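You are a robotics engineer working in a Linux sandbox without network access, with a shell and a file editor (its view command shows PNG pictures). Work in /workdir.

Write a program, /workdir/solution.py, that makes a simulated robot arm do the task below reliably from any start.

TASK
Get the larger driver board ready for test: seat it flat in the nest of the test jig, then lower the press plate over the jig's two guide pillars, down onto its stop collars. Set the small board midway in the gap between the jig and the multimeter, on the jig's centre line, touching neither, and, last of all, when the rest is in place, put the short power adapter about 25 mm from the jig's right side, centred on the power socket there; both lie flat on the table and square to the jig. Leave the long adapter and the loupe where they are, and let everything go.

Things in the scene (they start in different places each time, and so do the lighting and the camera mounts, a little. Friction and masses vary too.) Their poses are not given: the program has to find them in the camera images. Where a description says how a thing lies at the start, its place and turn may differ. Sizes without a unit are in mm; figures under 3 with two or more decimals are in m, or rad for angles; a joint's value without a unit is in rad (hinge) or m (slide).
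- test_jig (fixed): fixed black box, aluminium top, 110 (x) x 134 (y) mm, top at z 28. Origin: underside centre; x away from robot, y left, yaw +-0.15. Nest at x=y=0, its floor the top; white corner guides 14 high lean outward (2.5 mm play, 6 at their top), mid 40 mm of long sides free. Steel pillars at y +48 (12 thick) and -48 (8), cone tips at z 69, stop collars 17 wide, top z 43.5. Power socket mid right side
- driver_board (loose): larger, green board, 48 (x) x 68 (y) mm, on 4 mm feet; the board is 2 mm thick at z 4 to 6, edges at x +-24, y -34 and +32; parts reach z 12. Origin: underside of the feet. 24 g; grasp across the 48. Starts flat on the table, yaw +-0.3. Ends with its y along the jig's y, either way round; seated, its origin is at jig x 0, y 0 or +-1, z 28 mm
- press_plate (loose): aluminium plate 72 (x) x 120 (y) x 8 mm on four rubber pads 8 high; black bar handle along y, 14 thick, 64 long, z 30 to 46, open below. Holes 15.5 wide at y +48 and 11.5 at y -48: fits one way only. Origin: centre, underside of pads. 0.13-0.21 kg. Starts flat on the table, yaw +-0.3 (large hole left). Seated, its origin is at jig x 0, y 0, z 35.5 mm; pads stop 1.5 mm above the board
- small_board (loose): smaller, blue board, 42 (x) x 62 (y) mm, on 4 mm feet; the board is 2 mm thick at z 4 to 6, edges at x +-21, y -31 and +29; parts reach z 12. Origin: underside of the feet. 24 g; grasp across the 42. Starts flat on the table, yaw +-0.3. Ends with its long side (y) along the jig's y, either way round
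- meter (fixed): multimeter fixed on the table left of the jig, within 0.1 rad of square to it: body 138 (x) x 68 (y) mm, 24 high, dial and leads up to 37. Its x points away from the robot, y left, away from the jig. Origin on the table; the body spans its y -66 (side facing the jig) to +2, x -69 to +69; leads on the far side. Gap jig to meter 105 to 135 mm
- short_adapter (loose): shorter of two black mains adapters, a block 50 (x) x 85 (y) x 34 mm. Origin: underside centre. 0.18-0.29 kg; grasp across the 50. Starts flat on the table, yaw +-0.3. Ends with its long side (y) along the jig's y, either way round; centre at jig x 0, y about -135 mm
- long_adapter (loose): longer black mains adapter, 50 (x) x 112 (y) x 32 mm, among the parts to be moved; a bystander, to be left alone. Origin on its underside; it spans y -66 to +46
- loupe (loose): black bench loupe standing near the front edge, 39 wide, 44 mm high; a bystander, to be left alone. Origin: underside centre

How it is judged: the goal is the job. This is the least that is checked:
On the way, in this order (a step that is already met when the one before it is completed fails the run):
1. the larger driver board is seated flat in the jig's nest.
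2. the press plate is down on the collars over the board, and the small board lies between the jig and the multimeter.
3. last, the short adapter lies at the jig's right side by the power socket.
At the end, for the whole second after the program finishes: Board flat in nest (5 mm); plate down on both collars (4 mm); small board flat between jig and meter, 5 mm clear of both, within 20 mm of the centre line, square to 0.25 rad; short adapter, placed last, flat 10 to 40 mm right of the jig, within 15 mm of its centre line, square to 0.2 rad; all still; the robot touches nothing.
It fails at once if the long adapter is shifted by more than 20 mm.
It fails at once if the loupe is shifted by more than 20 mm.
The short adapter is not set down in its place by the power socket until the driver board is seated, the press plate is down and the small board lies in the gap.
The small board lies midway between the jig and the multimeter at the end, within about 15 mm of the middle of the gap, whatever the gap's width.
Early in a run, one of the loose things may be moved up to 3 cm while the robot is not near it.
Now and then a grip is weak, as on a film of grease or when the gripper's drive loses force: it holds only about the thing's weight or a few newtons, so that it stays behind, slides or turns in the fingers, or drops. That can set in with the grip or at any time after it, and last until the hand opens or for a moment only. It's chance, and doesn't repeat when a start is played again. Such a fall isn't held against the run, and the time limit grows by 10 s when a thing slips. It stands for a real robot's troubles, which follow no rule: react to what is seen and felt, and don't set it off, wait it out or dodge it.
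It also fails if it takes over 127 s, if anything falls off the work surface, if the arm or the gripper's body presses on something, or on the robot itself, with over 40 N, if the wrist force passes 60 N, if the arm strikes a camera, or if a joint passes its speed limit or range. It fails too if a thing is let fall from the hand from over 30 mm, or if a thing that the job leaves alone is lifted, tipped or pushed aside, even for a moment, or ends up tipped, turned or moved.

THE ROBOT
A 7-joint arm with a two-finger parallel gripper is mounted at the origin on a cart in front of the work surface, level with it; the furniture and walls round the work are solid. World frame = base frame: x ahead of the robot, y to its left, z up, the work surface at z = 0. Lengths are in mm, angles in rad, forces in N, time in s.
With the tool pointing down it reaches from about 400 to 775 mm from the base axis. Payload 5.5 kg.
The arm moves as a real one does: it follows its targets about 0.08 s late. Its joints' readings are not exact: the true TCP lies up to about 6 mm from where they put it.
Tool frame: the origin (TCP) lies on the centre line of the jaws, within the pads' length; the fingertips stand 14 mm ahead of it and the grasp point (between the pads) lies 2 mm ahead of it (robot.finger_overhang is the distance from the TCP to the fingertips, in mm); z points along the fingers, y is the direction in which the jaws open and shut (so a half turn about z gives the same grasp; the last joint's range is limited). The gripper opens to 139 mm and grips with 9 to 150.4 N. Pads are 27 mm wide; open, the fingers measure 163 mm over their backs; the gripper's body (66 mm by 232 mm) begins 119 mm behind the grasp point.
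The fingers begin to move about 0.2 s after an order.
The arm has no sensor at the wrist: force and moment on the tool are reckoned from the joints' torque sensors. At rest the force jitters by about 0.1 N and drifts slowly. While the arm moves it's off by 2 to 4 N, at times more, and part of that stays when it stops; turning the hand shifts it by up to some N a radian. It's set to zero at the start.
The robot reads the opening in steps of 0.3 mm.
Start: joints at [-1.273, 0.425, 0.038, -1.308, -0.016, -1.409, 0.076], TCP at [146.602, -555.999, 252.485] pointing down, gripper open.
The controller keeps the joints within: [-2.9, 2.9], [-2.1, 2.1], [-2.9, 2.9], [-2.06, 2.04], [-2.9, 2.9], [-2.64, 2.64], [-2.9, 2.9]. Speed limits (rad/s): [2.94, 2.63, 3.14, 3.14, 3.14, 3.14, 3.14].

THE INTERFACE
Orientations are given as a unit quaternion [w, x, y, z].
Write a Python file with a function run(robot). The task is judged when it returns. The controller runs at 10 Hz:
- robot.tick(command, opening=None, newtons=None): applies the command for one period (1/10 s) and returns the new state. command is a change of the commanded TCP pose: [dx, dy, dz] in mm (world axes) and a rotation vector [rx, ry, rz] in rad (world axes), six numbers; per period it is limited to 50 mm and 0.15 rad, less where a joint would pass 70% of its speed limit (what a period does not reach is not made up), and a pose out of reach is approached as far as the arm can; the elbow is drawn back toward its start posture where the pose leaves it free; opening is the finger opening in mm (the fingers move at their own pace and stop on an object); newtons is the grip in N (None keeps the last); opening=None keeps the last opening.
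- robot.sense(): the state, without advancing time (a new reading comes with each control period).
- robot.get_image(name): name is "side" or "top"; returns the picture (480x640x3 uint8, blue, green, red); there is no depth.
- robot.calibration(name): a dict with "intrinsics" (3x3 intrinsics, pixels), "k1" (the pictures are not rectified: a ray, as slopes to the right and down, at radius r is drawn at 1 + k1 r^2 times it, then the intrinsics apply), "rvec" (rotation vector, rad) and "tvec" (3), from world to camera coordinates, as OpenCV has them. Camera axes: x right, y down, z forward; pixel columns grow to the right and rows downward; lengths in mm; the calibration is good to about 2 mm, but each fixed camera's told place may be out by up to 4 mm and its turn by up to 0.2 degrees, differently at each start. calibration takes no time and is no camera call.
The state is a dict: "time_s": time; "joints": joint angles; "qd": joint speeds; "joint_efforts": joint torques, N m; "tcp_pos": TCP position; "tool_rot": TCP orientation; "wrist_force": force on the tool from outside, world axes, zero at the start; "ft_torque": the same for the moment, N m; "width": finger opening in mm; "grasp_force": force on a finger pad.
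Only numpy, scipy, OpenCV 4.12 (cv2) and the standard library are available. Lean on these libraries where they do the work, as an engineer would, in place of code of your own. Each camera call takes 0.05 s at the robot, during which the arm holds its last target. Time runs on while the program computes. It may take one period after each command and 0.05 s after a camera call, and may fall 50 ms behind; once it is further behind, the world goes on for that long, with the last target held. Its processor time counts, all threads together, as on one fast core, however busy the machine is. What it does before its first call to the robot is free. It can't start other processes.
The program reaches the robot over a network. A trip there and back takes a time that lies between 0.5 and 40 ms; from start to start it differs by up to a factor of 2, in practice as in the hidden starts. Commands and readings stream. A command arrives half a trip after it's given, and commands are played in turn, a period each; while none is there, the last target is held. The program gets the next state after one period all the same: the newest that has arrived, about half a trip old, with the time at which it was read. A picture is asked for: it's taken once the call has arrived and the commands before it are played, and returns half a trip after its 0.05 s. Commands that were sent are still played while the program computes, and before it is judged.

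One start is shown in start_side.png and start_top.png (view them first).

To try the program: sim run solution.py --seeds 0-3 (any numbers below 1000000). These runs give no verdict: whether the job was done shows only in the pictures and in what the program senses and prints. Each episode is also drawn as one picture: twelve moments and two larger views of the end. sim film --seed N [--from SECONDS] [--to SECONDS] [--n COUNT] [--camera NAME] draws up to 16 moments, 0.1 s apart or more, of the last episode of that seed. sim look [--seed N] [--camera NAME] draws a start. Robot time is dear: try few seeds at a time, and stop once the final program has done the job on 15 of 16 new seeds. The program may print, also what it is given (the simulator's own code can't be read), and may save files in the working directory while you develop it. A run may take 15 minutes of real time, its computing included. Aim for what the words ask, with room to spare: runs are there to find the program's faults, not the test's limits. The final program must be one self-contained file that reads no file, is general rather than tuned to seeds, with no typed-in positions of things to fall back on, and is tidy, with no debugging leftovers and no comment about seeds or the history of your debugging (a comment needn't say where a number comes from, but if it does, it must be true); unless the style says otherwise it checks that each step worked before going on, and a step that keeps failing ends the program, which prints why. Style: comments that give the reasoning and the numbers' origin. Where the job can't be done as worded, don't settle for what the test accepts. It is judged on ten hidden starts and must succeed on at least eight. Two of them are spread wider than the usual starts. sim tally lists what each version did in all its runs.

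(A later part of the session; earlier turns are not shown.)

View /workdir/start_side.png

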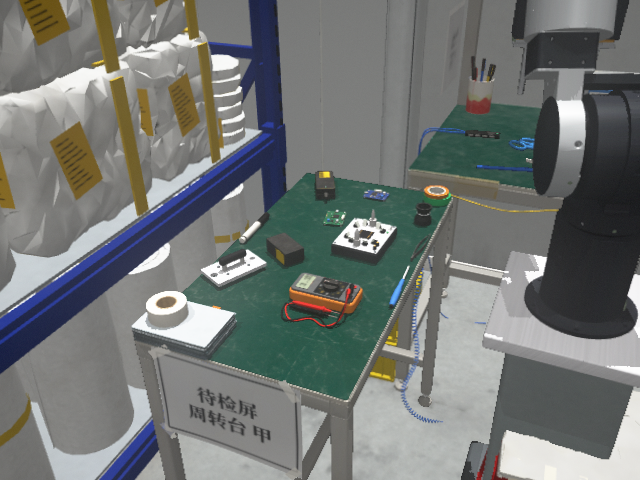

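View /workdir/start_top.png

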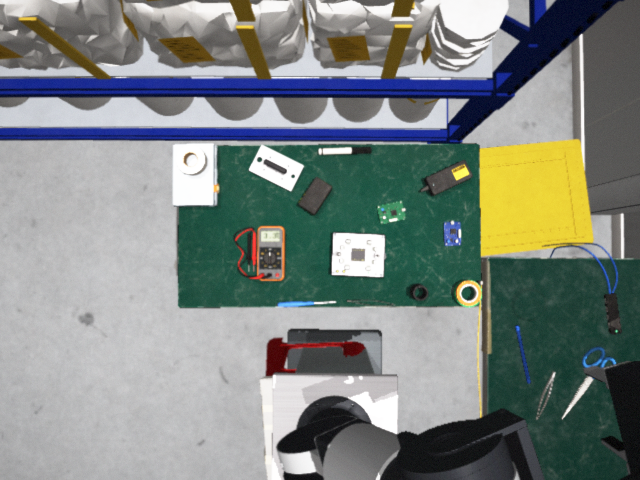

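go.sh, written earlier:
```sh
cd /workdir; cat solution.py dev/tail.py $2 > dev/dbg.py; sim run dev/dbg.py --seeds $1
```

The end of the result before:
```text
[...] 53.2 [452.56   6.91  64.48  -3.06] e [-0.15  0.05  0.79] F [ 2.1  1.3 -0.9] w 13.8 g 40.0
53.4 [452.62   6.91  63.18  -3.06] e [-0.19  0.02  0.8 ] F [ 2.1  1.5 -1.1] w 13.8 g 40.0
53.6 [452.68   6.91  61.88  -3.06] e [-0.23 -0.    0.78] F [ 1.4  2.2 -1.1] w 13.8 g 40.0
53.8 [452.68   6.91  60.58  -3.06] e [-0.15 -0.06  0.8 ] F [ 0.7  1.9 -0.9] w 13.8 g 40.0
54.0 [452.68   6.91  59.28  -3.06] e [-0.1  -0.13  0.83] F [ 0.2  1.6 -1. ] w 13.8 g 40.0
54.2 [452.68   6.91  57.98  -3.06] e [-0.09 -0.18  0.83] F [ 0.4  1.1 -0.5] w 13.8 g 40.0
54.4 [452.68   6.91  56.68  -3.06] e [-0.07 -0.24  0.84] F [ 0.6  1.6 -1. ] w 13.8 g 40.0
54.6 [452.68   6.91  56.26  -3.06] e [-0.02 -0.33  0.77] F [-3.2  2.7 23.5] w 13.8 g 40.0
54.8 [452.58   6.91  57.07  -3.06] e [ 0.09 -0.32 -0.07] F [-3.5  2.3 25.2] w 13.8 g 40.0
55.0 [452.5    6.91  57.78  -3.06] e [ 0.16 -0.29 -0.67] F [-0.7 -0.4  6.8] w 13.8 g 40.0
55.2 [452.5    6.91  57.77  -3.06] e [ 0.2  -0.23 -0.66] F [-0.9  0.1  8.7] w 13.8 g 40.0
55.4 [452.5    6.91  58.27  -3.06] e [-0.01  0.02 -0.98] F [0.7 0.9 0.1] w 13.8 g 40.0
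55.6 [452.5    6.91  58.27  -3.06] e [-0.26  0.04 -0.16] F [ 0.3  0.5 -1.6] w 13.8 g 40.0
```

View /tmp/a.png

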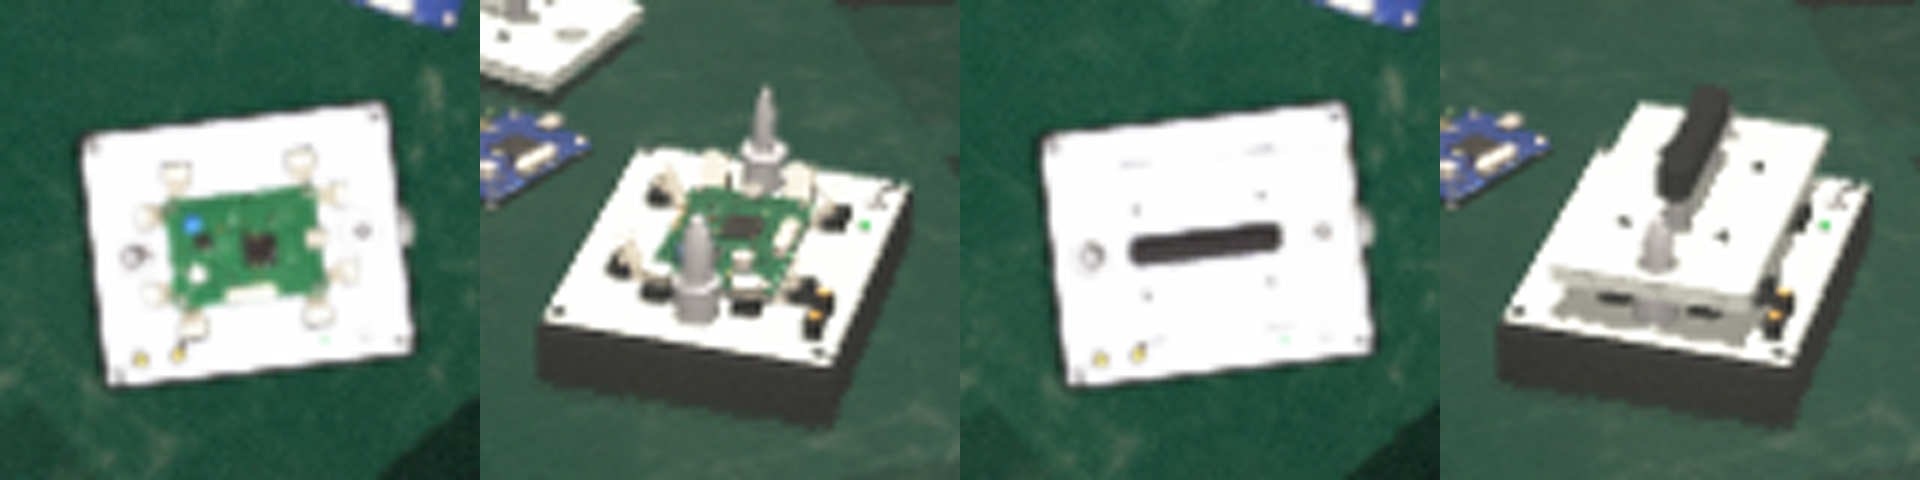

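```bash
cd /workdir; PYTHONPATH=dev python3 - <<'E'
from ed import edit
edit(("""            if len(stalled) >= patience and stalled[-patience] - z < 0.15:
""","""            stopped = len(stalled) >= patience and stalled[-patience] - z < 0.15
            # A long creep means that the load is caught at one end and turns in the fingers.
            if stopped or len(stalled) > 16:
"""),
("""        # The cameras tell height to about 2 mm and tilt to 0.06, touch tells them better.
        doubt = 2 if name in self.felt_seated else 1
        level = abs(z) < 3.5 * doubt and np.hypot(*pose[4:]) < 0.1 * doubt
        return name not in self.scene.unseen and level and (errors < TOLERANCES[name]).all()
""","""        # The cameras tell height to about 2 mm and tilt to 0.06. Touch is surer: of a thing
        # that was felt to reach its seat they need only show that it stayed there.
        errors = np.r_[errors / TOLERANCES[name], abs(z) / 3.5, np.hypot(*pose[4:]) / 0.1]
        limit = 1.7 if name in self.felt_seated else 1
        return name not in self.scene.unseen and errors.max() < limit
"""))
E
for s in 109 136 184 208; do sh dev/go.sh $s > /tmp/r$s.txt; cat /tmp/r$s.txt; done
```

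```text
seed 109: ran (85.37 s, 2.62 s of it while the program computed)
  peaks (forces smoothed over 0.04 s; joint_speed as a share of its limit): {'wrist_N': 39.07, 'joint_speed': 0.44}
  printed:
    log 120363
       0.7 look 
      15.2 offset [7.45 5.93 0.  ] jig [420.21  56.64] dyaw 0.001
      18.2 look 
      22.9 pick driver board [ 478.95 -213.18    0.      5.47] room 10.0 turn 0.0 along 0.0 w 47.7 dz 3.2
      30.4 insert True [0.39 1.08 0.11]
      33.9 look  driver board err [-0.12 -1.11 -0.85] yaw -0.003 tilt [-0.02  0.03] mis 0.28
      37.5 pick press plate [561.04 108.48   0.     0.08] room 10.0 turn 0.0 along 0.0 w 13.8 dz 3.2
    press plate: it slipped out of the fingers; looking again
      41.9 look 
      45.5 pick press plate [560.29 108.4    0.     0.08] room 10.0 turn 0.0 along 0.0 w 13.8 dz 3.2
      54.6 insert True [-1.25 -0.32 -0.04]
      57.9 look  press plate err [-0.34 -1.47 -1.91] yaw 0.008 tilt [-0.01  0.  ] mis 0.25
      62.4 pick small board [ 595.76 -230.66    0.      3.24] room 10.0 turn 0.0 along 0.0 w 41.7 dz 3.7
      72.2 look  small board err [0.49 3.88 0.  ] yaw -0.010 tilt [0. 0.] mis 0.13
      75.6 pick short adapter [537.48 -56.92   0.     1.84] room 10.0 turn 0.0 along 0.0 w 50.4 dz 3.7
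      84.1 look  short adapter err [-0.68 -0.44  0.  ] yaw -0.008 tilt [0. 0.] mis 0.19
    done: everything is seen in its place
seed 109 drawn, picture: /workdir/pics/film_25_109.png
1 run
seed 136: ran (113.72 s, 3.27 s of it while the program computed)
  peaks (forces smoothed over 0.04 s; joint_speed as a share of its limit): {'wrist_N': 30.0, 'joint_speed': 0.59}
  printed:
    log 198281
       0.7 look 
      15.0 offset [ 2.58 -5.29  0.  ] jig [439.67  67.62] dyaw -0.003
      18.3 look 
      23.6 pick driver board [645.84  10.93   0.     2.56] room 10.0 turn 0.0 along 0.0 w 47.7 dz 3.8
      31.0 insert True [-0.27 -0.17 -0.46]
      34.8 look  driver board err [ 1.14  2.18 -0.87] yaw -0.014 tilt [-0.02  0.05] mis 0.32
      38.9 pick press plate [615.05 171.91   0.     3.32] room 10.0 turn 0.0 along 0.0 w 13.8 dz 3.8
      48.5 insert True [-0.02 -0.75 11.43]
      51.8 look  press plate err [0.01 0.95 4.78] yaw -0.005 tilt [ 0.09 -0.01] mis 0.28 MOVED small board [592.49 254.62   0.     1.8    0.     0.  ] -> [587.19 228.3    0.     1.81   0.     0.  ]
    moving the press plate to a free place first
      59.0 pick press plate [439.73  68.56  40.28   6.24] room 10.0 turn 0.0 along 0.0 w 13.8 dz 3.8
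      67.7 look  press plate err [0.09 0.87 0.  ] yaw -0.000 tilt [0. 0.] mis 0.21
      71.2 pick press plate [540.13  69.87   0.     9.38] room 10.0 turn 0.0 along 0.0 w 13.8 dz 3.8
      81.8 insert True [0.79 0.03 0.2 ]
      85.2 look  press plate err [-0.52 -0.37 -1.62] yaw 0.001 tilt [-0.01 -0.01] mis 0.31
      91.3 pick small board [587.2  228.29   0.     1.81] room 10.0 turn 0.0 along 0.0 w 41.7 dz 3.5
     100.2 look  small board err [0.37 0.11 0.  ] yaw -0.001 tilt [0. 0.] mis 0.14
     104.0 pick short adapter [ 535.15 -229.15    0.      0.58] room 10.0 turn 0.0 along 0.0 w 49.8 dz 3.5
     112.4 look  short adapter err [0.42 0.7  0.  ] yaw -0.014 tilt [0. 0.] mis 0.16
    done: everything is seen in its place
seed 136 drawn, picture: /workdir/pics/film_26_136.png
1 run
seed 184: ran (78.48 s, 1.84 s of it while the program computed)
  peaks (forces smoothed over 0.04 s; joint_speed as a share of its limit): {'wrist_N': 31.94, 'joint_speed': 0.48}
  printed:
    log 246102
       0.7 look 
      15.3 offset [ 0.9  -5.55  0.  ] jig [436.39 110.96] dyaw -0.007
      18.3 look 
      23.2 pick driver board [564.87  30.98   0.     4.54] room 10.0 turn 0.0 along 0.0 w 47.7 dz 3.2
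      31.1 insert True [-0.05  0.17 -0.31]
      34.7 look  driver board err [ 0.56  1.34 -0.82] yaw -0.017 tilt [-0.05 -0.  ] mis 0.29
      37.9 pick press plate [ 506.77 -225.85    0.      0.09] room 10.0 turn 0.0 along 0.0 w 13.8 dz 3.2
      47.2 insert True [ 0.08 -1.88  0.46]
      50.5 look  press plate err [-0.43 -1.28  0.13] yaw -0.012 tilt [-0.01  0.  ] mis 0.16
      55.0 pick small board [ 559.51 -314.99    0.      2.89] room 10.0 turn 0.0 along 0.0 w 41.7 dz 3.7
      65.2 look  small board err [0.32 5.43 0.  ] yaw 0.004 tilt [0. 0.] mis 0.18
      68.5 pick short adapter [ 624.88 -188.05    0.      2.73] room 10.0 turn 0.0 along 0.0 w 50.1 dz 3.7
      77.2 look  short adapter err [-0.66  2.17  0.  ] yaw -0.007 tilt [0. 0.] mis 0.20
    done: everything is seen in its place
seed 184 drawn, picture: /workdir/pics/film_27_184.png
1 run
seed 208: ran (94.67 s, 2.33 s of it while the program computed)
  peaks (forces smoothed over 0.04 s; joint_speed as a share of its limit): {'wrist_N': 34.38, 'joint_speed': 0.59}
  printed:
    log 173
       0.7 look 
      15.0 offset [ 4.85 -0.19  0.  ] jig [444.36 104.61] dyaw -0.001
      17.9 look 
    moving the driver board to a free place first
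      23.1 pick driver board [654.57 220.59   0.     1.69] room 10.0 turn 1.6 along 0.0 w 65.7 dz 4.2
      31.3 look  driver board err [-0.48  1.39  0.  ] yaw -0.001 tilt [0. 0.] mis 0.21
      37.2 pick driver board [652.68 236.35   0.     1.69] room 8.5 turn 0.0 along 0.0 w 47.7 dz 3.8
      45.2 insert True [ 0.43  0.07 -0.61]
      48.7 look  driver board err [ 1.13  0.61 -0.64] yaw -0.026 tilt [-0.04  0.03] mis 0.31
      52.7 pick press plate [631.49 116.72   0.     3.37] room 10.0 turn 0.0 along 0.0 w 13.8 dz 3.8
      63.3 insert True [-0.09 -0.14 -0.11]
      66.6 look  press plate err [-0.12 -0.6  -1.75] yaw 0.003 tilt [-0.01 -0.01] mis 0.22
      71.4 pick small board [ 545.78 -247.2     0.      0.05] room 10.0 turn 0.0 along 0.0 w 41.7 dz 3.5
      81.4 look  small board err [ 0.57 -4.67  0.  ] yaw 0.002 tilt [0. 0.] mis 0.14
      84.8 pick short adapter [599.49 -80.15   0.     2.04] room 10.0 turn 0.0 along 0.0 w 50.1 dz 3.5
      93.4 look  short adapter err [-0.83 -0.56  0.  ] yaw -0.032 tilt [0. 0.] mis 0.17
    done: everything is seen in its place
seed 208 drawn, picture: /workdir/pics/film_28_208.png
1 run
```

```bash
cd /workdir; python3 dev/show.py 198281 38.3 40.5 43.5 48.8 | cut -c1-120; cat > dev/t6.py <<'E'
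import sys,glob; sys.path.insert(0,'.')
from solution import *
import pickle
np.set_printoptions(precision=3,suppress=True,linewidth=200)
A=[];b=[]
for f in sorted(glob.glob('data/run_*.pkl')):
    L,P,cal=pickle.load(open(f,'rb'))
    for i in range(1,len(P)):
        for n in (SMALL,SHORT):
            if n in P[i][3] and n not in P[i-1][3]:
                J=P[i][2][JIG][:2];p0=P[i-1][2][n];g=P[i][3][n];e=relative(P[i][2][n],g)
                def D(p): 
                    p=p[:2];v=p-J;return np.array([p/np.linalg.norm(p)-J/np.linalg.norm(J),[-v[1]/500,v[0]/500],v/500])
                R0,R1=orientation(p0)[:2,:2],orientation(g)[:2,:2]
                A+=[D(g)@R1[:,0],D(g)@R1[:,1]-D(p0)@R0[:,1]];b+=list(e[:2])
A=np.array(A);b=np.array(b)
for c in ([0],[2],[0,1],[0,1,2]):
    x=np.linalg.lstsq(A[:,c],b,rcond=None)[0];r=b-A[:,c]@x;print(c,x,b.std(),r.std(),np.abs(r).max())
E
python3 dev/t6.py
```

```text
38.4 [615.05 171.91  22.    -2.97] e [ 0.04 -0.09  0.42] F [-0.7 -1.4 -1.2] w 33.9 g 0.0
38.5 [615.05 171.91  22.    -2.97] e [ 0.08 -0.04  0.6 ] F [-0.6 -1.2 -1. ] w 33.9 g 0.0
38.6 [615.05 171.91  22.    -2.97] e [-0.02 -0.07  0.47] F [-0.5 -1.  -1. ] w 27.0 g 0.0
38.7 [615.05 171.91  22.    -2.97] e [-0.09 -0.09  0.34] F [-0.1 -0.9 -0.8] w 19.2 g 0.0
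38.8 [615.05 171.91  22.    -2.97] e [-0.09 -0.11  0.35] F [-0.3 -1.  -0.9] w 13.8 g 40.0
38.9 [615.05 171.91  22.    -2.97] e [-0.08 -0.1   0.35] F [-0. -1. -1.] w 13.8 g 40.0
39.0 [615.05 171.91  23.16  -2.97] e [-0.14 -0.08 -0.67] F [-0.1 -0.9 -2.8] w 13.8 g 40.0
39.1 [615.05 171.91  26.64  -2.97] e [ 0.32  0.07 -2.73] F [ 0.8 -1.2 -2.8] w 13.8 g 40.0
39.2 [615.05 171.91  33.6   -2.97] e [-0.97 -0.37 -5.83] F [ 0.3 -2.  -3.6] w 13.8 g 40.0
39.3 [615.05 171.91  44.04  -2.97] e [-1.03 -0.4  -8.14] F [ 0.8 -0.9 -4.1] w 13.8 g 40.0
39.4 [615.05 171.91  57.96  -2.97] e [-0.52 -0.22 -9.96] F [ 0.4 -0.7 -3. ] w 13.8 g 40.0
39.5 [615.05 171.91  73.04  -2.97] e [ -0.03  -0.05 -10.02] F [ 0.2 -0.3 -4.3] w 13.8 g 40.0
39.6 [615.05 171.91  86.96  -2.97] e [ 0.46  0.07 -8.39] F [-0.2 -1.9 -3.2] w 13.8 g 40.0
39.7 [615.05 171.91  97.4   -2.97] e [ 0.74  0.14 -5.48] F [ 1.  -1.5 -2.8] w 13.8 g 40.0
39.8 [615.05 171.91 104.36  -2.97] e [ 0.61  0.1  -3.25] F [-0.6 -0.7 -2.3] w 13.8 g 40.0
39.9 [615.05 171.91 107.84  -2.97] e [ 0.28 -0.   -1.48] F [ 0.5 -0.2 -2.5] w 13.8 g 40.0
40.0 [615.05 171.91 109.    -2.97] e [-0.03 -0.1  -0.48] F [ 0.3 -0.7 -3. ] w 13.8 g 40.0
40.1 [614.65 171.31 109.    -2.96] e [0.49 0.5  0.16] F [ 0.5 -0.4 -3.5] w 13.8 g 40.0
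40.2 [613.46 169.51 109.    -2.93] e [ 0.34  1.33 -0.12] F [ 0.5 -0.1 -2.7] w 13.8 g 40.0
40.3 [611.05 165.96 109.    -2.87] e [ 0.91  2.62 -0.53] F [-0.2  1.4 -2.2] w 13.8 g 40.0
40.4 [607.37 160.75 109.    -2.79] e [ 1.83  3.9  -0.57] F [ 2.4 -0.6 -3.4] w 13.8 g 40.0
40.5 [602.32 154.02 109.    -2.68] e [ 2.84  5.02 -0.52] F [ 1.5 -0.3 -0.8] w 13.8 g 40.0

43.6 [439.67  67.62  89.    -0.04] e [-1.19 -0.29 -0.22] F [ 2.2 -0.8 -1.2] w 13.8 g 40.0
43.7 [439.67  67.62  89.    -0.04] e [-0.57 -0.19  0.22] F [ 2.1 -0.8 -1.4] w 13.8 g 40.0
43.8 [439.67  67.62  88.35  -0.04] e [-0.17 -0.11  0.99] F [ 1.7 -1.6 -0.9] w 13.8 g 40.0
43.9 [439.67  67.62  87.7   -0.04] e [-0.11 -0.1   0.98] F [ 1.6 -1.4 -0.7] w 13.8 g 40.0
44.0 [439.67  67.62  87.05  -0.04] e [-0.2  -0.09  0.78] F [ 1.4 -1.5 -1.2] w 13.8 g 40.0
44.1 [439.67  67.62  86.4   -0.04] e [-0.2  -0.09  0.72] F [ 1.4 -1.6 -0.9] w 13.8 g 40.0
44.2 [439.67  67.62  85.75  -0.04] e [-0.15 -0.08  0.76] F [ 1.5 -1.4 -0.6] w 13.8 g 40.0
44.3 [439.67  67.62  85.1   -0.04] e [-0.11 -0.07  0.8 ] F [ 1.4 -1.4 -0.5] w 13.8 g 40.0
44.4 [439.67  67.62  84.45  -0.04] e [-0.08 -0.06  0.82] F [ 1.7 -1.5 -0.5] w 13.8 g 40.0
44.5 [439.67  67.62  83.8   -0.04] e [-0.09 -0.07  0.81] F [ 1.6 -1.2 -0.5] w 13.8 g 40.0
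44.6 [439.67  67.62  83.15  -0.04] e [-0.09 -0.07  0.81] F [ 1.6 -1.4 -0.6] w 13.8 g 40.0
44.7 [439.67  67.62  82.5   -0.04] e [-0.09 -0.07  0.81] F [ 1.8 -1.2 -1.1] w 13.8 g 40.0
44.8 [439.67  67.62  81.85  -0.04] e [-0.09 -0.06  0.81] F [ 2.4 -1.3 -1.3] w 13.8 g 40.0
44.9 [439.67  67.62  81.2   -0.04] e [-0.09 -0.06  0.81] F [ 2.4 -0.7 -1.3] w 13.8 g 40.0
45.0 [439.67  67.62  80.55  -0.04] e [-0.09 -0.07  0.81] F [ 2.8 -1.  -1.7] w 13.8 g 40.0
45.1 [439.67  67.62  79.9   -0.04] e [-0.09 -0.07  0.81] F [ 3.2 -0.6 -1.2] w 13.8 g 40.0
45.2 [439.67  67.62  79.25  -0.04] e [-0.08 -0.07  0.81] F [ 3.1 -0.4 -1. ] w 13.8 g 40.0
45.3 [439.67  67.62  78.6   -0.04] e [-0.07 -0.06  0.81] F [ 3.4 -0.5 -1.4] w 13.8 g 40.0
45.4 [439.67  67.62  77.95  -0.04] e [-0.09 -0.07  0.81] F [ 2.9 -0.3 -1.4] w 13.8 g 40.0
45.5 [439.67  67.62  77.3   -0.04] e [-0.08 -0.07  0.81] F [ 2.7 -0.7 -0.7] w 13.8 g 40.0
45.6 [439.67  67.62  76.65  -0.04] e [-0.08 -0.06  0.82] F [ 2.8 -1.  -1.1] w 13.8 g 40.0
45.7 [439.67  67.62  76.    -0.04] e [-0.08 -0.06  0.82] F [ 2.8 -1.1 -1.2] w 13.8 g 40.0
45.8 [439.67  67.62  75.35  -0.04] e [-0.07 -0.07  0.82] F [ 2.4 -1.  -1.3] w 13.8 g 40.0
45.9 [439.67  67.62  74.7   -0.04] e [-0.08 -0.07  0.81] F [ 2.5 -1.1 -1.4] w 13.8 g 40.0
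46.0 [439.67  67.62  74.05  -0.04] e [-0.07 -0.07  0.81] F [ 2.6 -1.2 -1.4] w 13.8 g 40.0
46.1 [439.67  67.62  73.4   -0.04] e [-0.09 -0.07  0.81] F [ 2.2 -1.  -0.9] w 13.8 g 40.0
46.2 [439.67  67.62  72.75  -0.04] e [-0.08 -0.06  0.81] F [ 2.  -1.2 -0.9] w 13.8 g 40.0
46.3 [439.67  67.62  72.1   -0.04] e [-0.08 -0.1   0.82] F [ 1.5 -1.4 -0.4] w 13.8 g 40.0
46.4 [439.67  67.62  71.45  -0.04] e [-0.07 -0.26  0.85] F [ 1.7 -2.2  0.4] w 13.8 g 40.0
46.5 [439.67  67.62  70.8   -0.04] e [-0.07 -0.46  0.88] F [ 1.5 -2.9  1.6] w 13.8 g 40.0
46.6 [439.67  67.61  70.15  -0.04] e [-0.09 -0.6   0.9 ] F [ 1.4 -4.3  1. ] w 13.8 g 40.0
46.7 [439.67  67.53  69.5   -0.04] e [-0.11 -0.58  0.88] F [ 1.5 -5.   2.9] w 13.8 g 40.0
46.8 [439.67  67.4   69.36  -0.04] e [-0.11 -0.49  0.51] F [ 1.  -5.2  4.1] w 13.8 g 40.0
46.9 [439.67  67.26  69.24  -0.04] e [-0.09 -0.37  0.48] F [ 0.4 -5.4  4.8] w 13.8 g 40.0
47.0 [439.67  67.1   69.15  -0.04] e [-0.08 -0.22  0.52] F [ 0.2 -5.1  5. ] w 13.8 g 40.0
47.1 [439.67  66.96  69.06  -0.04] e [-0.08 -0.09  0.51] F [ 0.1 -5.3  5.3] w 13.8 g 40.0
47.2 [439.67  66.82  68.97  -0.04] e [-0.09  0.04  0.46] F [ 0.1 -4.9  5.3] w 13.8 g 40.0
47.3 [439.67  66.7   68.89  -0.04] e [-0.08  0.13  0.44] F [ 0.  -4.9  5.5] w 13.8 g 40.0
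47.4 [439.67  66.58  68.81  -0.04] e [-0.07  0.24  0.42] F [-0.1 -3.7  5.5] w 13.8 g 40.0
47.5 [439.66  66.52  68.73  -0.04] e [-0.06  0.27  0.42] F [-0.1 -3.   5.4] w 13.8 g 40.0
47.6 [439.65  66.51  68.65  -0.04] e [-0.04  0.26  0.42] F [-0.3 -2.8  5.8] w 13.8 g 40.0
47.7 [439.63  66.51  68.58  -0.04] e [-0.03  0.25  0.42] F [-0.3 -2.3  5.7] w 13.8 g 40.0
47.8 [439.61  66.51  68.51  -0.04] e [-0.01  0.24  0.42] F [-0.1 -1.9  6.1] w 13.8 g 40.0
47.9 [439.6   66.51  68.45  -0.04] e [-0.01  0.21  0.42] F [-0.1 -1.4  6. ] w 13.8 g 40.0
48.0 [439.59  66.51  68.38  -0.04] e [0.   0.21 0.43] F [ 0.  -1.4  6.2] w 13.8 g 40.0
48.1 [439.58  66.51  68.32  -0.04] e [0.   0.22 0.42] F [ 0.  -1.4  6.5] w 13.8 g 40.0
48.2 [439.58  66.51  68.27  -0.04] e [0.   0.21 0.42] F [ 0.1 -1.4  6.7] w 13.8 g 40.0
48.3 [439.58  66.51  68.22  -0.04] e [0.01 0.22 0.42] F [ 0.  -1.5  6.7] w 13.8 g 40.0
48.4 [439.58  66.51  69.04  -0.04] e [ 0.07  0.25 -0.35] F [-1.6 -0.9  4.3] w 13.8 g 40.0
48.5 [439.58  66.51  69.29  -0.04] e [ 0.04  0.36 -0.36] F [-0.9  0.2 -1.2] w 13.8 g 40.0
48.6 [439.58  66.51  69.29  -0.04] e [ 0.    0.45 -0.13] F [-0.   1.2 -5.9] w 13.8 g 40.0
48.7 [439.58  66.51  69.29  -0.04] e [-0.01  0.46  0.07] F [ 0.1  1.1 -7.2] w 13.8 g 40.0
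48.8 [439.58  66.51  69.29  -0.04] e [0.71 0.02 0.6 ] F [ 1.  -0.5  0.5] w 22.2 g 0.0

[0] [-4.732] 1.8769654863434035 0.8047657596723466 2.3716924296501967
[2] [-4.032] 1.8769654863434035 1.0245517181469304 3.002671530422415
[0, 1] [-4.233  1.827] 1.8769654863434035 0.5577196585483414 1.6570490904484998
[0, 1, 2] [-3.324  1.971 -0.918] 1.8769654863434035 0.5432539707845162 1.3433178946072422
```

```bash
cd /workdir; cat > dev/crop.py <<'E'
import pickle,cv2,numpy as np,sys
sys.path.insert(0,'.')
from solution import *
L,P,cal=pickle.load(open(f'data/run_{sys.argv[1]}.pkl','rb'))
cols=[]
for a in sys.argv[2:]:
  i,m=a.split(':');i=int(i);name=globals()[m];col=[]
  for j,n in enumerate(('top','side')):
    u=Camera(cal[n]).project(P[i][2][name][:3]+[0,0,15]).astype(int)
    col.append(cv2.resize(P[i][j][u[1]-45:u[1]+45,u[0]-45:u[0]+45],(480,480),interpolation=cv2.INTER_CUBIC))
  cols.append(np.vstack(col))
cv2.imwrite('/tmp/a.png',np.hstack(cols))
E
python3 dev/crop.py 198281 2:PLATE 2:DRIVER 3:PLATE 4:DRIVER
```

View /tmp/a.png

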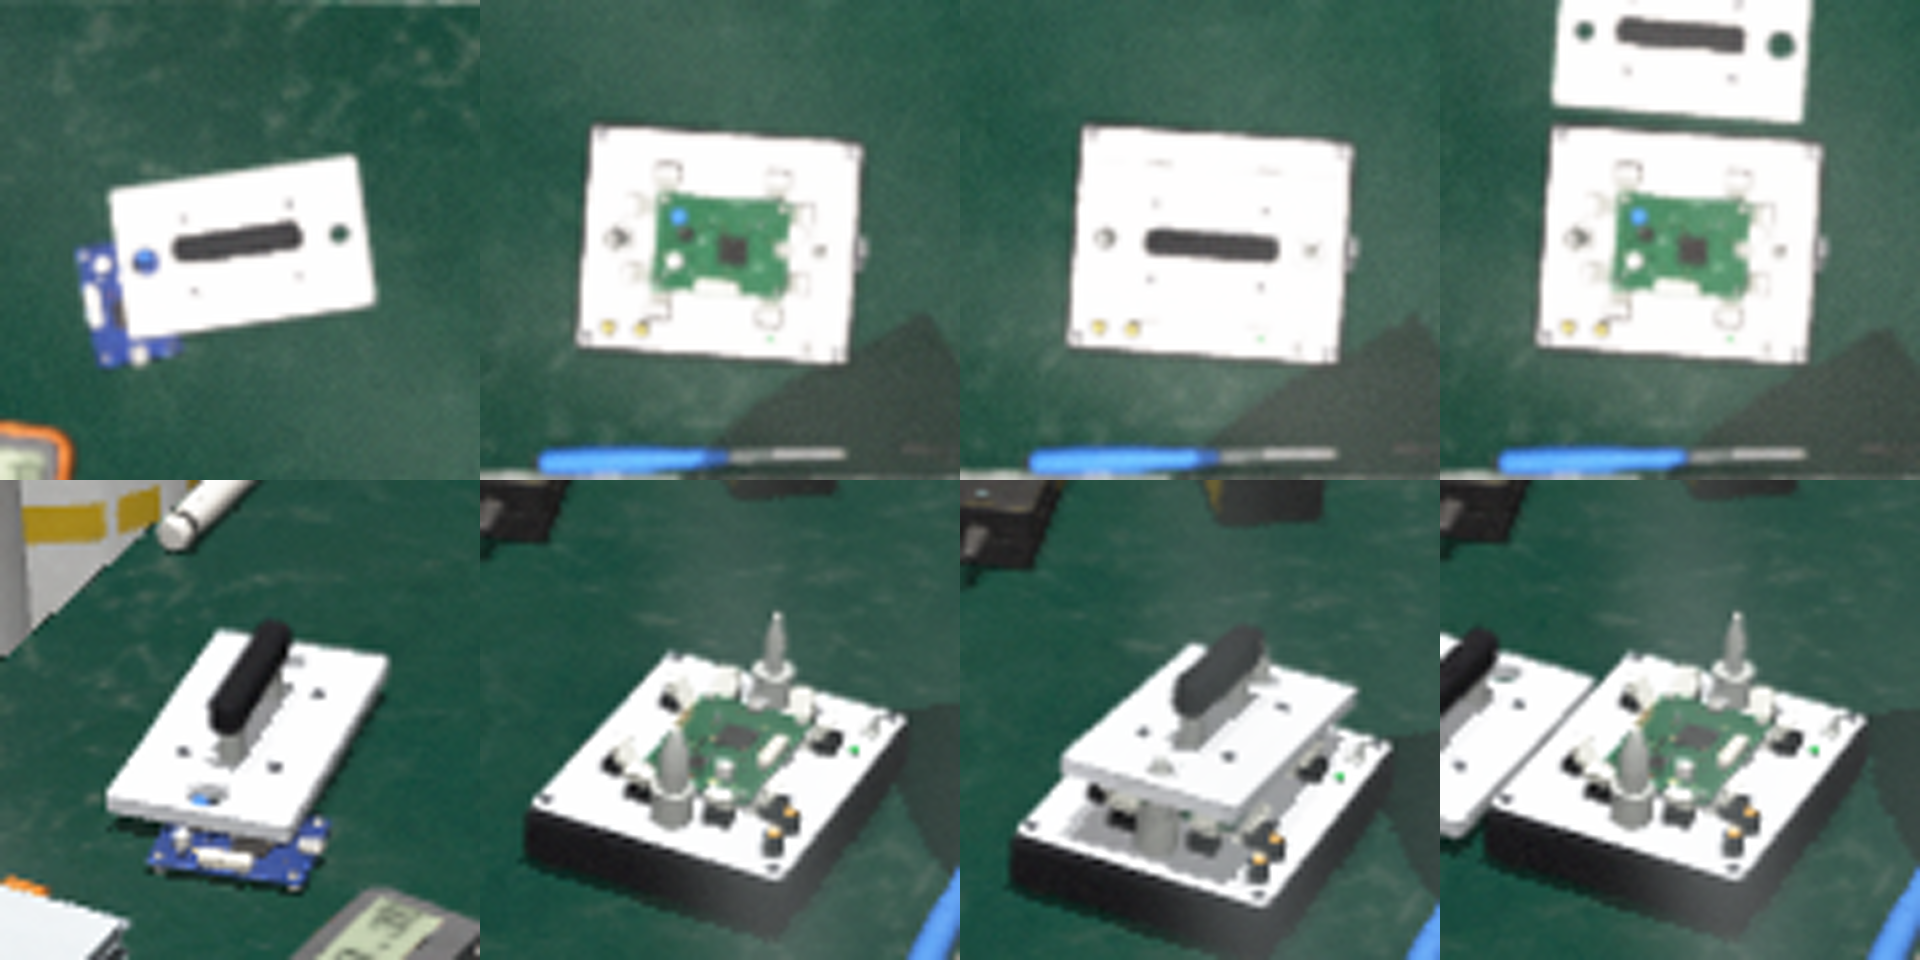

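```bash
cd /workdir; PYTHONPATH=dev python3 - <<'E'
from ed import edit
edit((("    def hole_area","    def find_clutter"),'''    def hole_area(self, pose, y):
        """Dark area at one hole of the plate, which is 1.8 times as much at the larger."""
        # The inner edge is left out, as the handle may show there.
        grid = np.mgrid[-10:10.1, -4:9.1].reshape(2, -1).T * np.sign(y)
        points = place(np.c_[grid + (0, y), np.full(len(grid), face_height(PLATE))], pose)
        red = cv2.remap(self.top.picture, self.top.project(points)[None].astype(np.float32),
                        None, cv2.INTER_LINEAR)[..., 2]
        # Mat and boards both have little red. Shaded metal has more, and doesn't count.
        return np.clip((135 - red) / 60, 0, 1).sum()

'''),
("""            if name == DRIVER and name in before and overlap(
                    footprint(PLATE, self.poses[PLATE]), footprint(DRIVER, before[name], -8)):
                self.poses[name] = before[name]     # the plate covers it, as it should
""","""            if name == DRIVER and name in before and before[name][2] > 0 and overlap(
                    footprint(PLATE, self.poses[PLATE]), footprint(DRIVER, before[name], -8)):
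                self.poses[name] = before[name]     # in the nest, and hidden by the plate
"""),
("    def fit_in_space",'''    def covering(self, name):
        """The things of the job that lie on this one, or may do so if it isn't seen."""
        def level(thing):
            return self.poses[thing][2] + face_height(thing)
        own = footprint(name, self.poses[name], 30 if name in self.unseen else -2)
        return [other for other in (PLATE, SHORT, SMALL, DRIVER) if other not in self.unseen
                and level(other) > level(name) and overlap(own, footprint(other, self.poses[other]))]

    def fit_in_space'''),
("            if name in self.scene.unseen:\n","            if name in self.scene.unseen and not self.scene.covering(name):\n"),
("""        blocking = [n for n in self.in_the_way(name, goal) if n in GRASPS] if goal[2] == 0 else []
""","""        blocking = self.scene.covering(name)
        if goal[2] == 0:
            blocking += [n for n in self.in_the_way(name, goal) if n in GRASPS]
"""),
# arm calibration
("class Arm:",'''def reading_error(point):
    """What this arm reads more than the truth: 4.2 mm outward and 0.0037 rad clockwise
    about its base. Fitted to where the top camera saw things that the arm had set down."""
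    x, y = point[:2]
    return 4.2 * np.array([x, y, 0]) / math.hypot(x, y) + 0.0037 * np.array([y, -x, 0])


class Arm:'''),
("# the arm's reading less the scene's, found by touch","# what remains between arm and camera, found by touch"),
("*(tips - self.offset), yaw","*(tips - reading_error(tips) - self.offset), yaw"),
("""        shift = pose[:3] - self.target[:3] + (new - old)[:, 2] * self.robot.finger_overhang
""","""        shift = (pose[:3] - self.target[:3] + reading_error(pose) - reading_error(self.target)
                 + (new - old)[:, 2] * self.robot.finger_overhang)
"""),
(("            self.step(np.r_[point, start[3:]","    def move_to_height"),'''            self.step(np.r_[point, start[3:] + s * (pose[3:] - start[3:])], opening)
            # Going down, it must stop at once: what fell now lies under the fingertips.
            if pose[2] < start[2] and self.load_shifted():
                return self.move(pose, speed / 3)
        self.load_shifted()

    def load_shifted(self):
        """Whether the fingers have closed further on the load. Raises Retry if it's gone."""
        if self.held_width is None or self.width > self.held_width - 3:
            return False
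        self.wait(3)
        if self.width < 1.5:
            self.held_width = None
            raise Retry('it slipped out of the fingers')
        self.held_width = self.width
        return True

'''),
("""            self.step(pose)
        return None""","""            self.step(pose)
            self.load_shifted()
        return None"""),
("well_held = abs(arm.width - arm.held_width) < 3","well_held = abs(arm.width - grasp.width) < 4"),
("(10 if well_held and tips < 5 else 25)","(12 if well_held and tips < 5 else 20)"),
("""        entry, inside = (14, 5) if name == DRIVER else (25.5, 16)
""","""        entry, inside = (14, 5) if name == DRIVER else (25.5, 8)
"""),
("""                return True
        return False


def run""","""                return True
            if z < hand[2] + entry - 9:     # past the entry and jammed, which no shift helps
                break
        return False


def run"""),
# goals are fixed once chosen
("""    def goal(self, name):
        jig_pose""","""    def goal(self, name):
        if name not in self.goals:      # chosen when its turn comes, and then kept
            self.goals[name] = self.choose_goal(name)
        return self.goals[name]

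    def choose_goal(self, name):
        jig_pose"""),
("        self.expected = {}   ","        self.goals = {}\n        self.expected = {}   "),
("""            if not blocking:
                return pose
""","""            if not blocking:
                if any(shift):
                    print(f'the {name} goes {math.hypot(*shift):.0f} mm off its place, '
                          'to keep clear of a bystander')
                return pose
"""),
("""    def __init__(self, robot):
        self.robot = robot
        self.goals""","""    def __init__(self, robot, templates):
        self.arm, self.scene = Arm(robot), Scene(robot, templates)
        self.goals"""),
("""    def run(self, templates):
        self.arm = Arm(self.robot)
        self.scene = Scene(self.robot, templates)
""","""    def run(self):
"""),
("Job(robot).run(templates)","Job(robot, templates).run()"),
)
s=open('dev/tail.py').read().replace("def _i(s,r): _init(s,r);G['job']=s","def _i(s,r,t): _init(s,r,t);G['job']=s");open('dev/tail.py','w').write(s)
E
cat > dev/t7.py <<'E'
exec(open('dev/t2.py').read().split("tiles=[]")[0])
H=[];bad=[]
def more():
    L,P,cal=pickle.load(open('data/run_198281.pkl','rb'))
    r=Fake(cal,*P[0][:2]);sc=Scene(r,T);r.i=dict(top=P[2][0],side=P[2][1]);sc.take_pictures();sc.look({})
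    p=sc.poses[PLATE];print(p,sc.hole_area(p,48),sc.hole_area(p,-48),sc.unseen,sc.poses[SMALL],sc.covering(SMALL),sc.covering(PLATE))
more()
for s,r in cases():
    try: sc=Scene(r,T)
    except Failure as e: print(s,e);continue
    P=sc.poses;H.append((sc.hole_area(P[PLATE],48),sc.hole_area(P[PLATE],-48),s))
    j=Job.__new__(Job);j.scene=sc;j.goals={}
    try: j.goal(SHORT);j.goal(SMALL)
    except Failure as e: print(s,e)
    if any(P[n][2]!=0 or sc.covering(n) for n in GRASPS): print(s,[(n,P[n],sc.covering(n)) for n in GRASPS if P[n][2]!=0 or sc.covering(n)])
H=np.array(H);print(H[np.argsort(H[:,0]/(H[:,1]+1))][:5])
E
python3 dev/t7.py
```

```text
[615.05 171.91   0.     0.17   0.     0.  ] 36.340137 20.07666 {'small board'} [592.49 254.62   0.     1.8    0.     0.  ] ['press plate'] []
8 the loupe, which is to be left alone, stands where the short adapter has to go
11 the loupe, which is to be left alone, stands where the short adapter has to go
103 the loupe, which is to be left alone, stands where the short adapter has to go
113 [('small board', array([598.5 , -96.63,  52.25,   3.55,   0.17,  -0.01]), [])]
120 the loupe, which is to be left alone, stands where the short adapter has to go
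155 the long adapter, which is to be left alone, stands where the short adapter has to go
[[ 92.45  70.74 204.  ]
 [ 96.49  66.73 117.  ]
 [ 86.53  53.59 123.  ]
 [ 81.2   45.57 162.  ]
 [109.25  58.62 132.  ]]
```

```bash
cd /workdir; cat > dev/t8.py <<'E'
exec(open('dev/t2.py').read().split("tiles=[]")[0])
row=[]
for s,r in cases():
    if s not in (204,117,123,162,132,113,165,191): continue
    sc=Scene(r,T);p=sc.poses[SMALL if s==113 else PLATE];u=sc.top.project(p[:3]+[0,0,16]).astype(int)
    row.append(cv2.resize(r.i['top'][u[1]-32:u[1]+32,u[0]-32:u[0]+32],(448,448),interpolation=cv2.INTER_CUBIC))
cv2.imwrite('/tmp/a.png',np.vstack([np.hstack(row[:4]),np.hstack(row[4:])]))
E
python3 dev/t8.py
```

View /tmp/a.png

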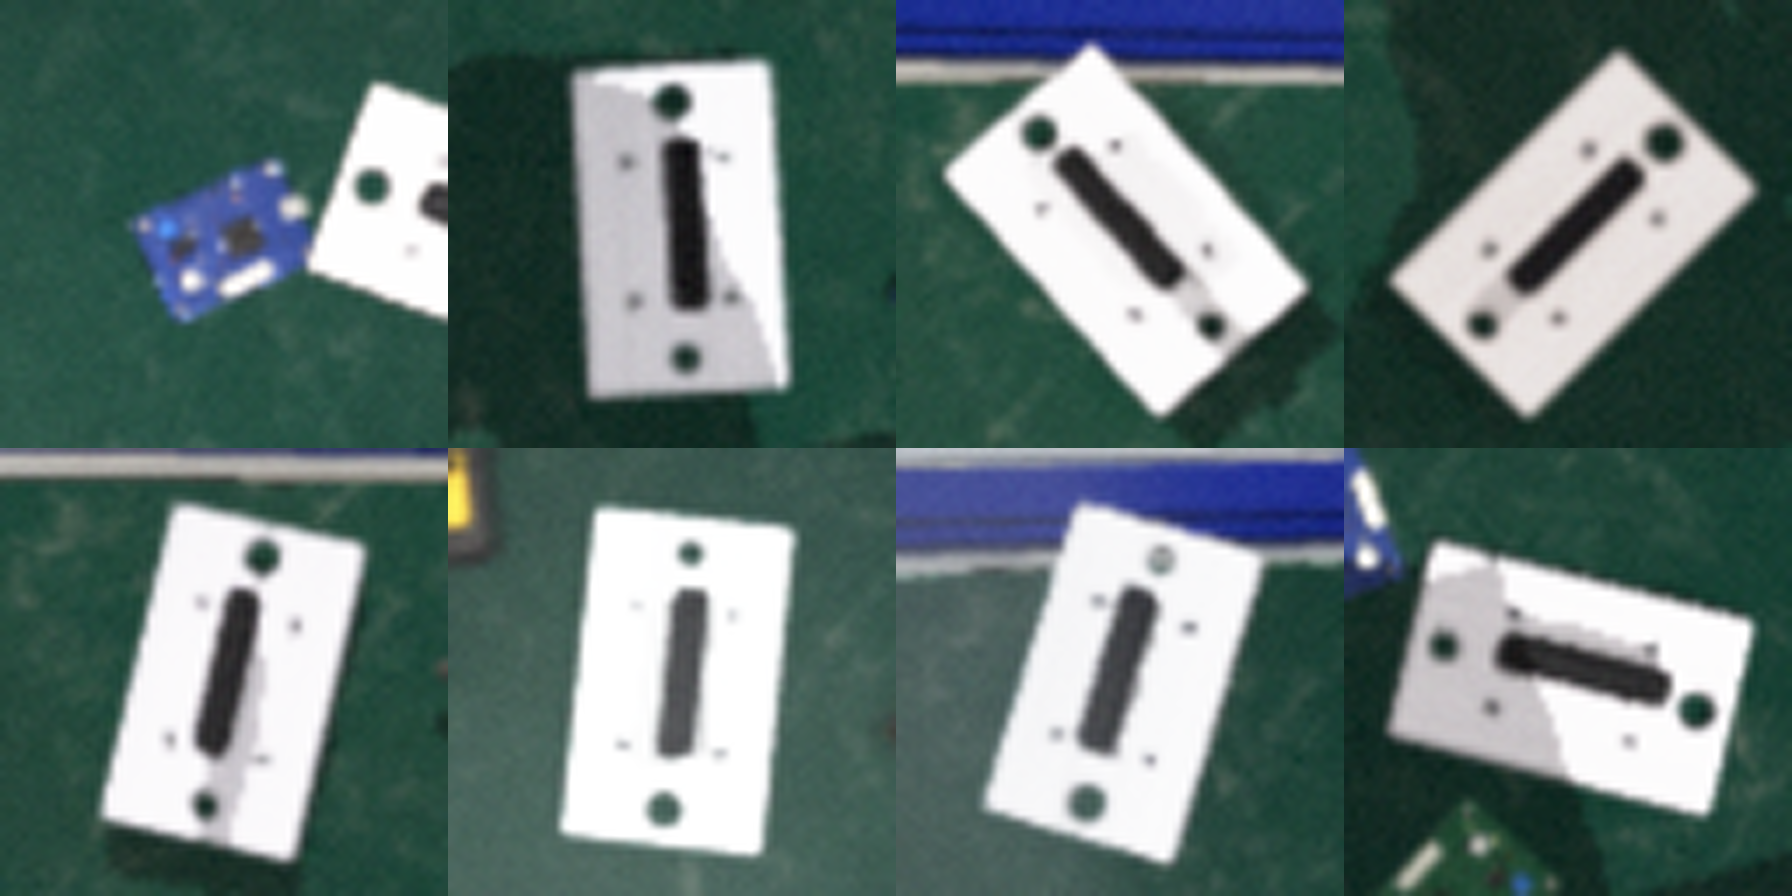

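```bash
cd /workdir; PYTHONPATH=dev python3 - <<'E'
from ed import edit
edit((("    def hole_area","    def find_clutter"),'''    def hole_radius(self, pose, y):
        """How far the dark of one of the plate's holes reaches from the hole's centre."""
        # The inner edge is left out, as the handle may show there.
        grid = np.mgrid[-11:11.1:0.5, -4:10.1:0.5].reshape(2, -1).T * np.sign(y)
        radius = np.hypot(*grid.T)
        points = place(np.c_[grid + (0, y), np.full(len(grid), face_height(PLATE))], pose)
        # Red tells the metal from all that may show through: mat, boards, the blue rack.
        red = cv2.remap(self.top.picture, self.top.project(points)[None].astype(np.float32),
                        None, cv2.INTER_LINEAR)[0, :, 2]
        metal = np.percentile(red[(radius > 9.5) & (radius < 11)], 25)
        return np.percentile(radius[(red <= (metal + red.min()) / 2) & (radius < 11)], 90)

'''),
("self.hole_area(pose, 48) < self.hole_area(pose, -48)","self.hole_radius(pose, 48) < self.hole_radius(pose, -48)"),
("""                    misfit, pose = self.fit_on_top(name, pose)
""","""                    # It may also just lie close by: a raised pose has to be clearly better.
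                    raised = self.fit_on_top(name, pose)
                    from_side = Patch(self.side, name, pose, self.poses).misfit(pose)
                    if raised[0] < 0.8 * (misfit + from_side) / 2:
                        misfit, pose = raised
"""))
E
sed -i 's/hole_area/hole_radius/g; s/H\[:,0\]\/(H\[:,1\]+1)/H[:,0]-H[:,1]/' dev/t7.py; echo 'print(H.mean(0),H.std(0))' >> dev/t7.py; python3 dev/t7.py; python3 dev/t5.py | grep -v "set() $"
```

```text
[615.05 171.91   0.     0.17   0.     0.  ] 5.522680508593631 4.0 {'small board'} [592.49 254.62   0.     1.8    0.     0.  ] ['press plate'] []
8 the loupe, which is to be left alone, stands where the short adapter has to go
11 the loupe, which is to be left alone, stands where the short adapter has to go
103 the loupe, which is to be left alone, stands where the short adapter has to go
113 [('small board', array([598.5 , -96.63,  52.25,   3.55,   0.17,  -0.01]), [])]
120 the loupe, which is to be left alone, stands where the short adapter has to go
155 the long adapter, which is to be left alone, stands where the short adapter has to go
[[  6.04   5.32 204.  ]
 [  5.66   4.7  123.  ]
 [  6.04   4.93 104.  ]
 [  5.83   4.72 203.  ]
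 [  5.59   4.47 155.  ]]
[  5.82   4.23 141.62] [ 0.25  0.29 58.82]
data/run_198281.pkl 1.1 {'small board'} 
data/run_198281.pkl 1.7 {'small board'} 
data/run_233215.pkl 1.0 set()  driver board [ 0.61 -0.46 -1.68 -0.03 -0.12 -0.06]
```

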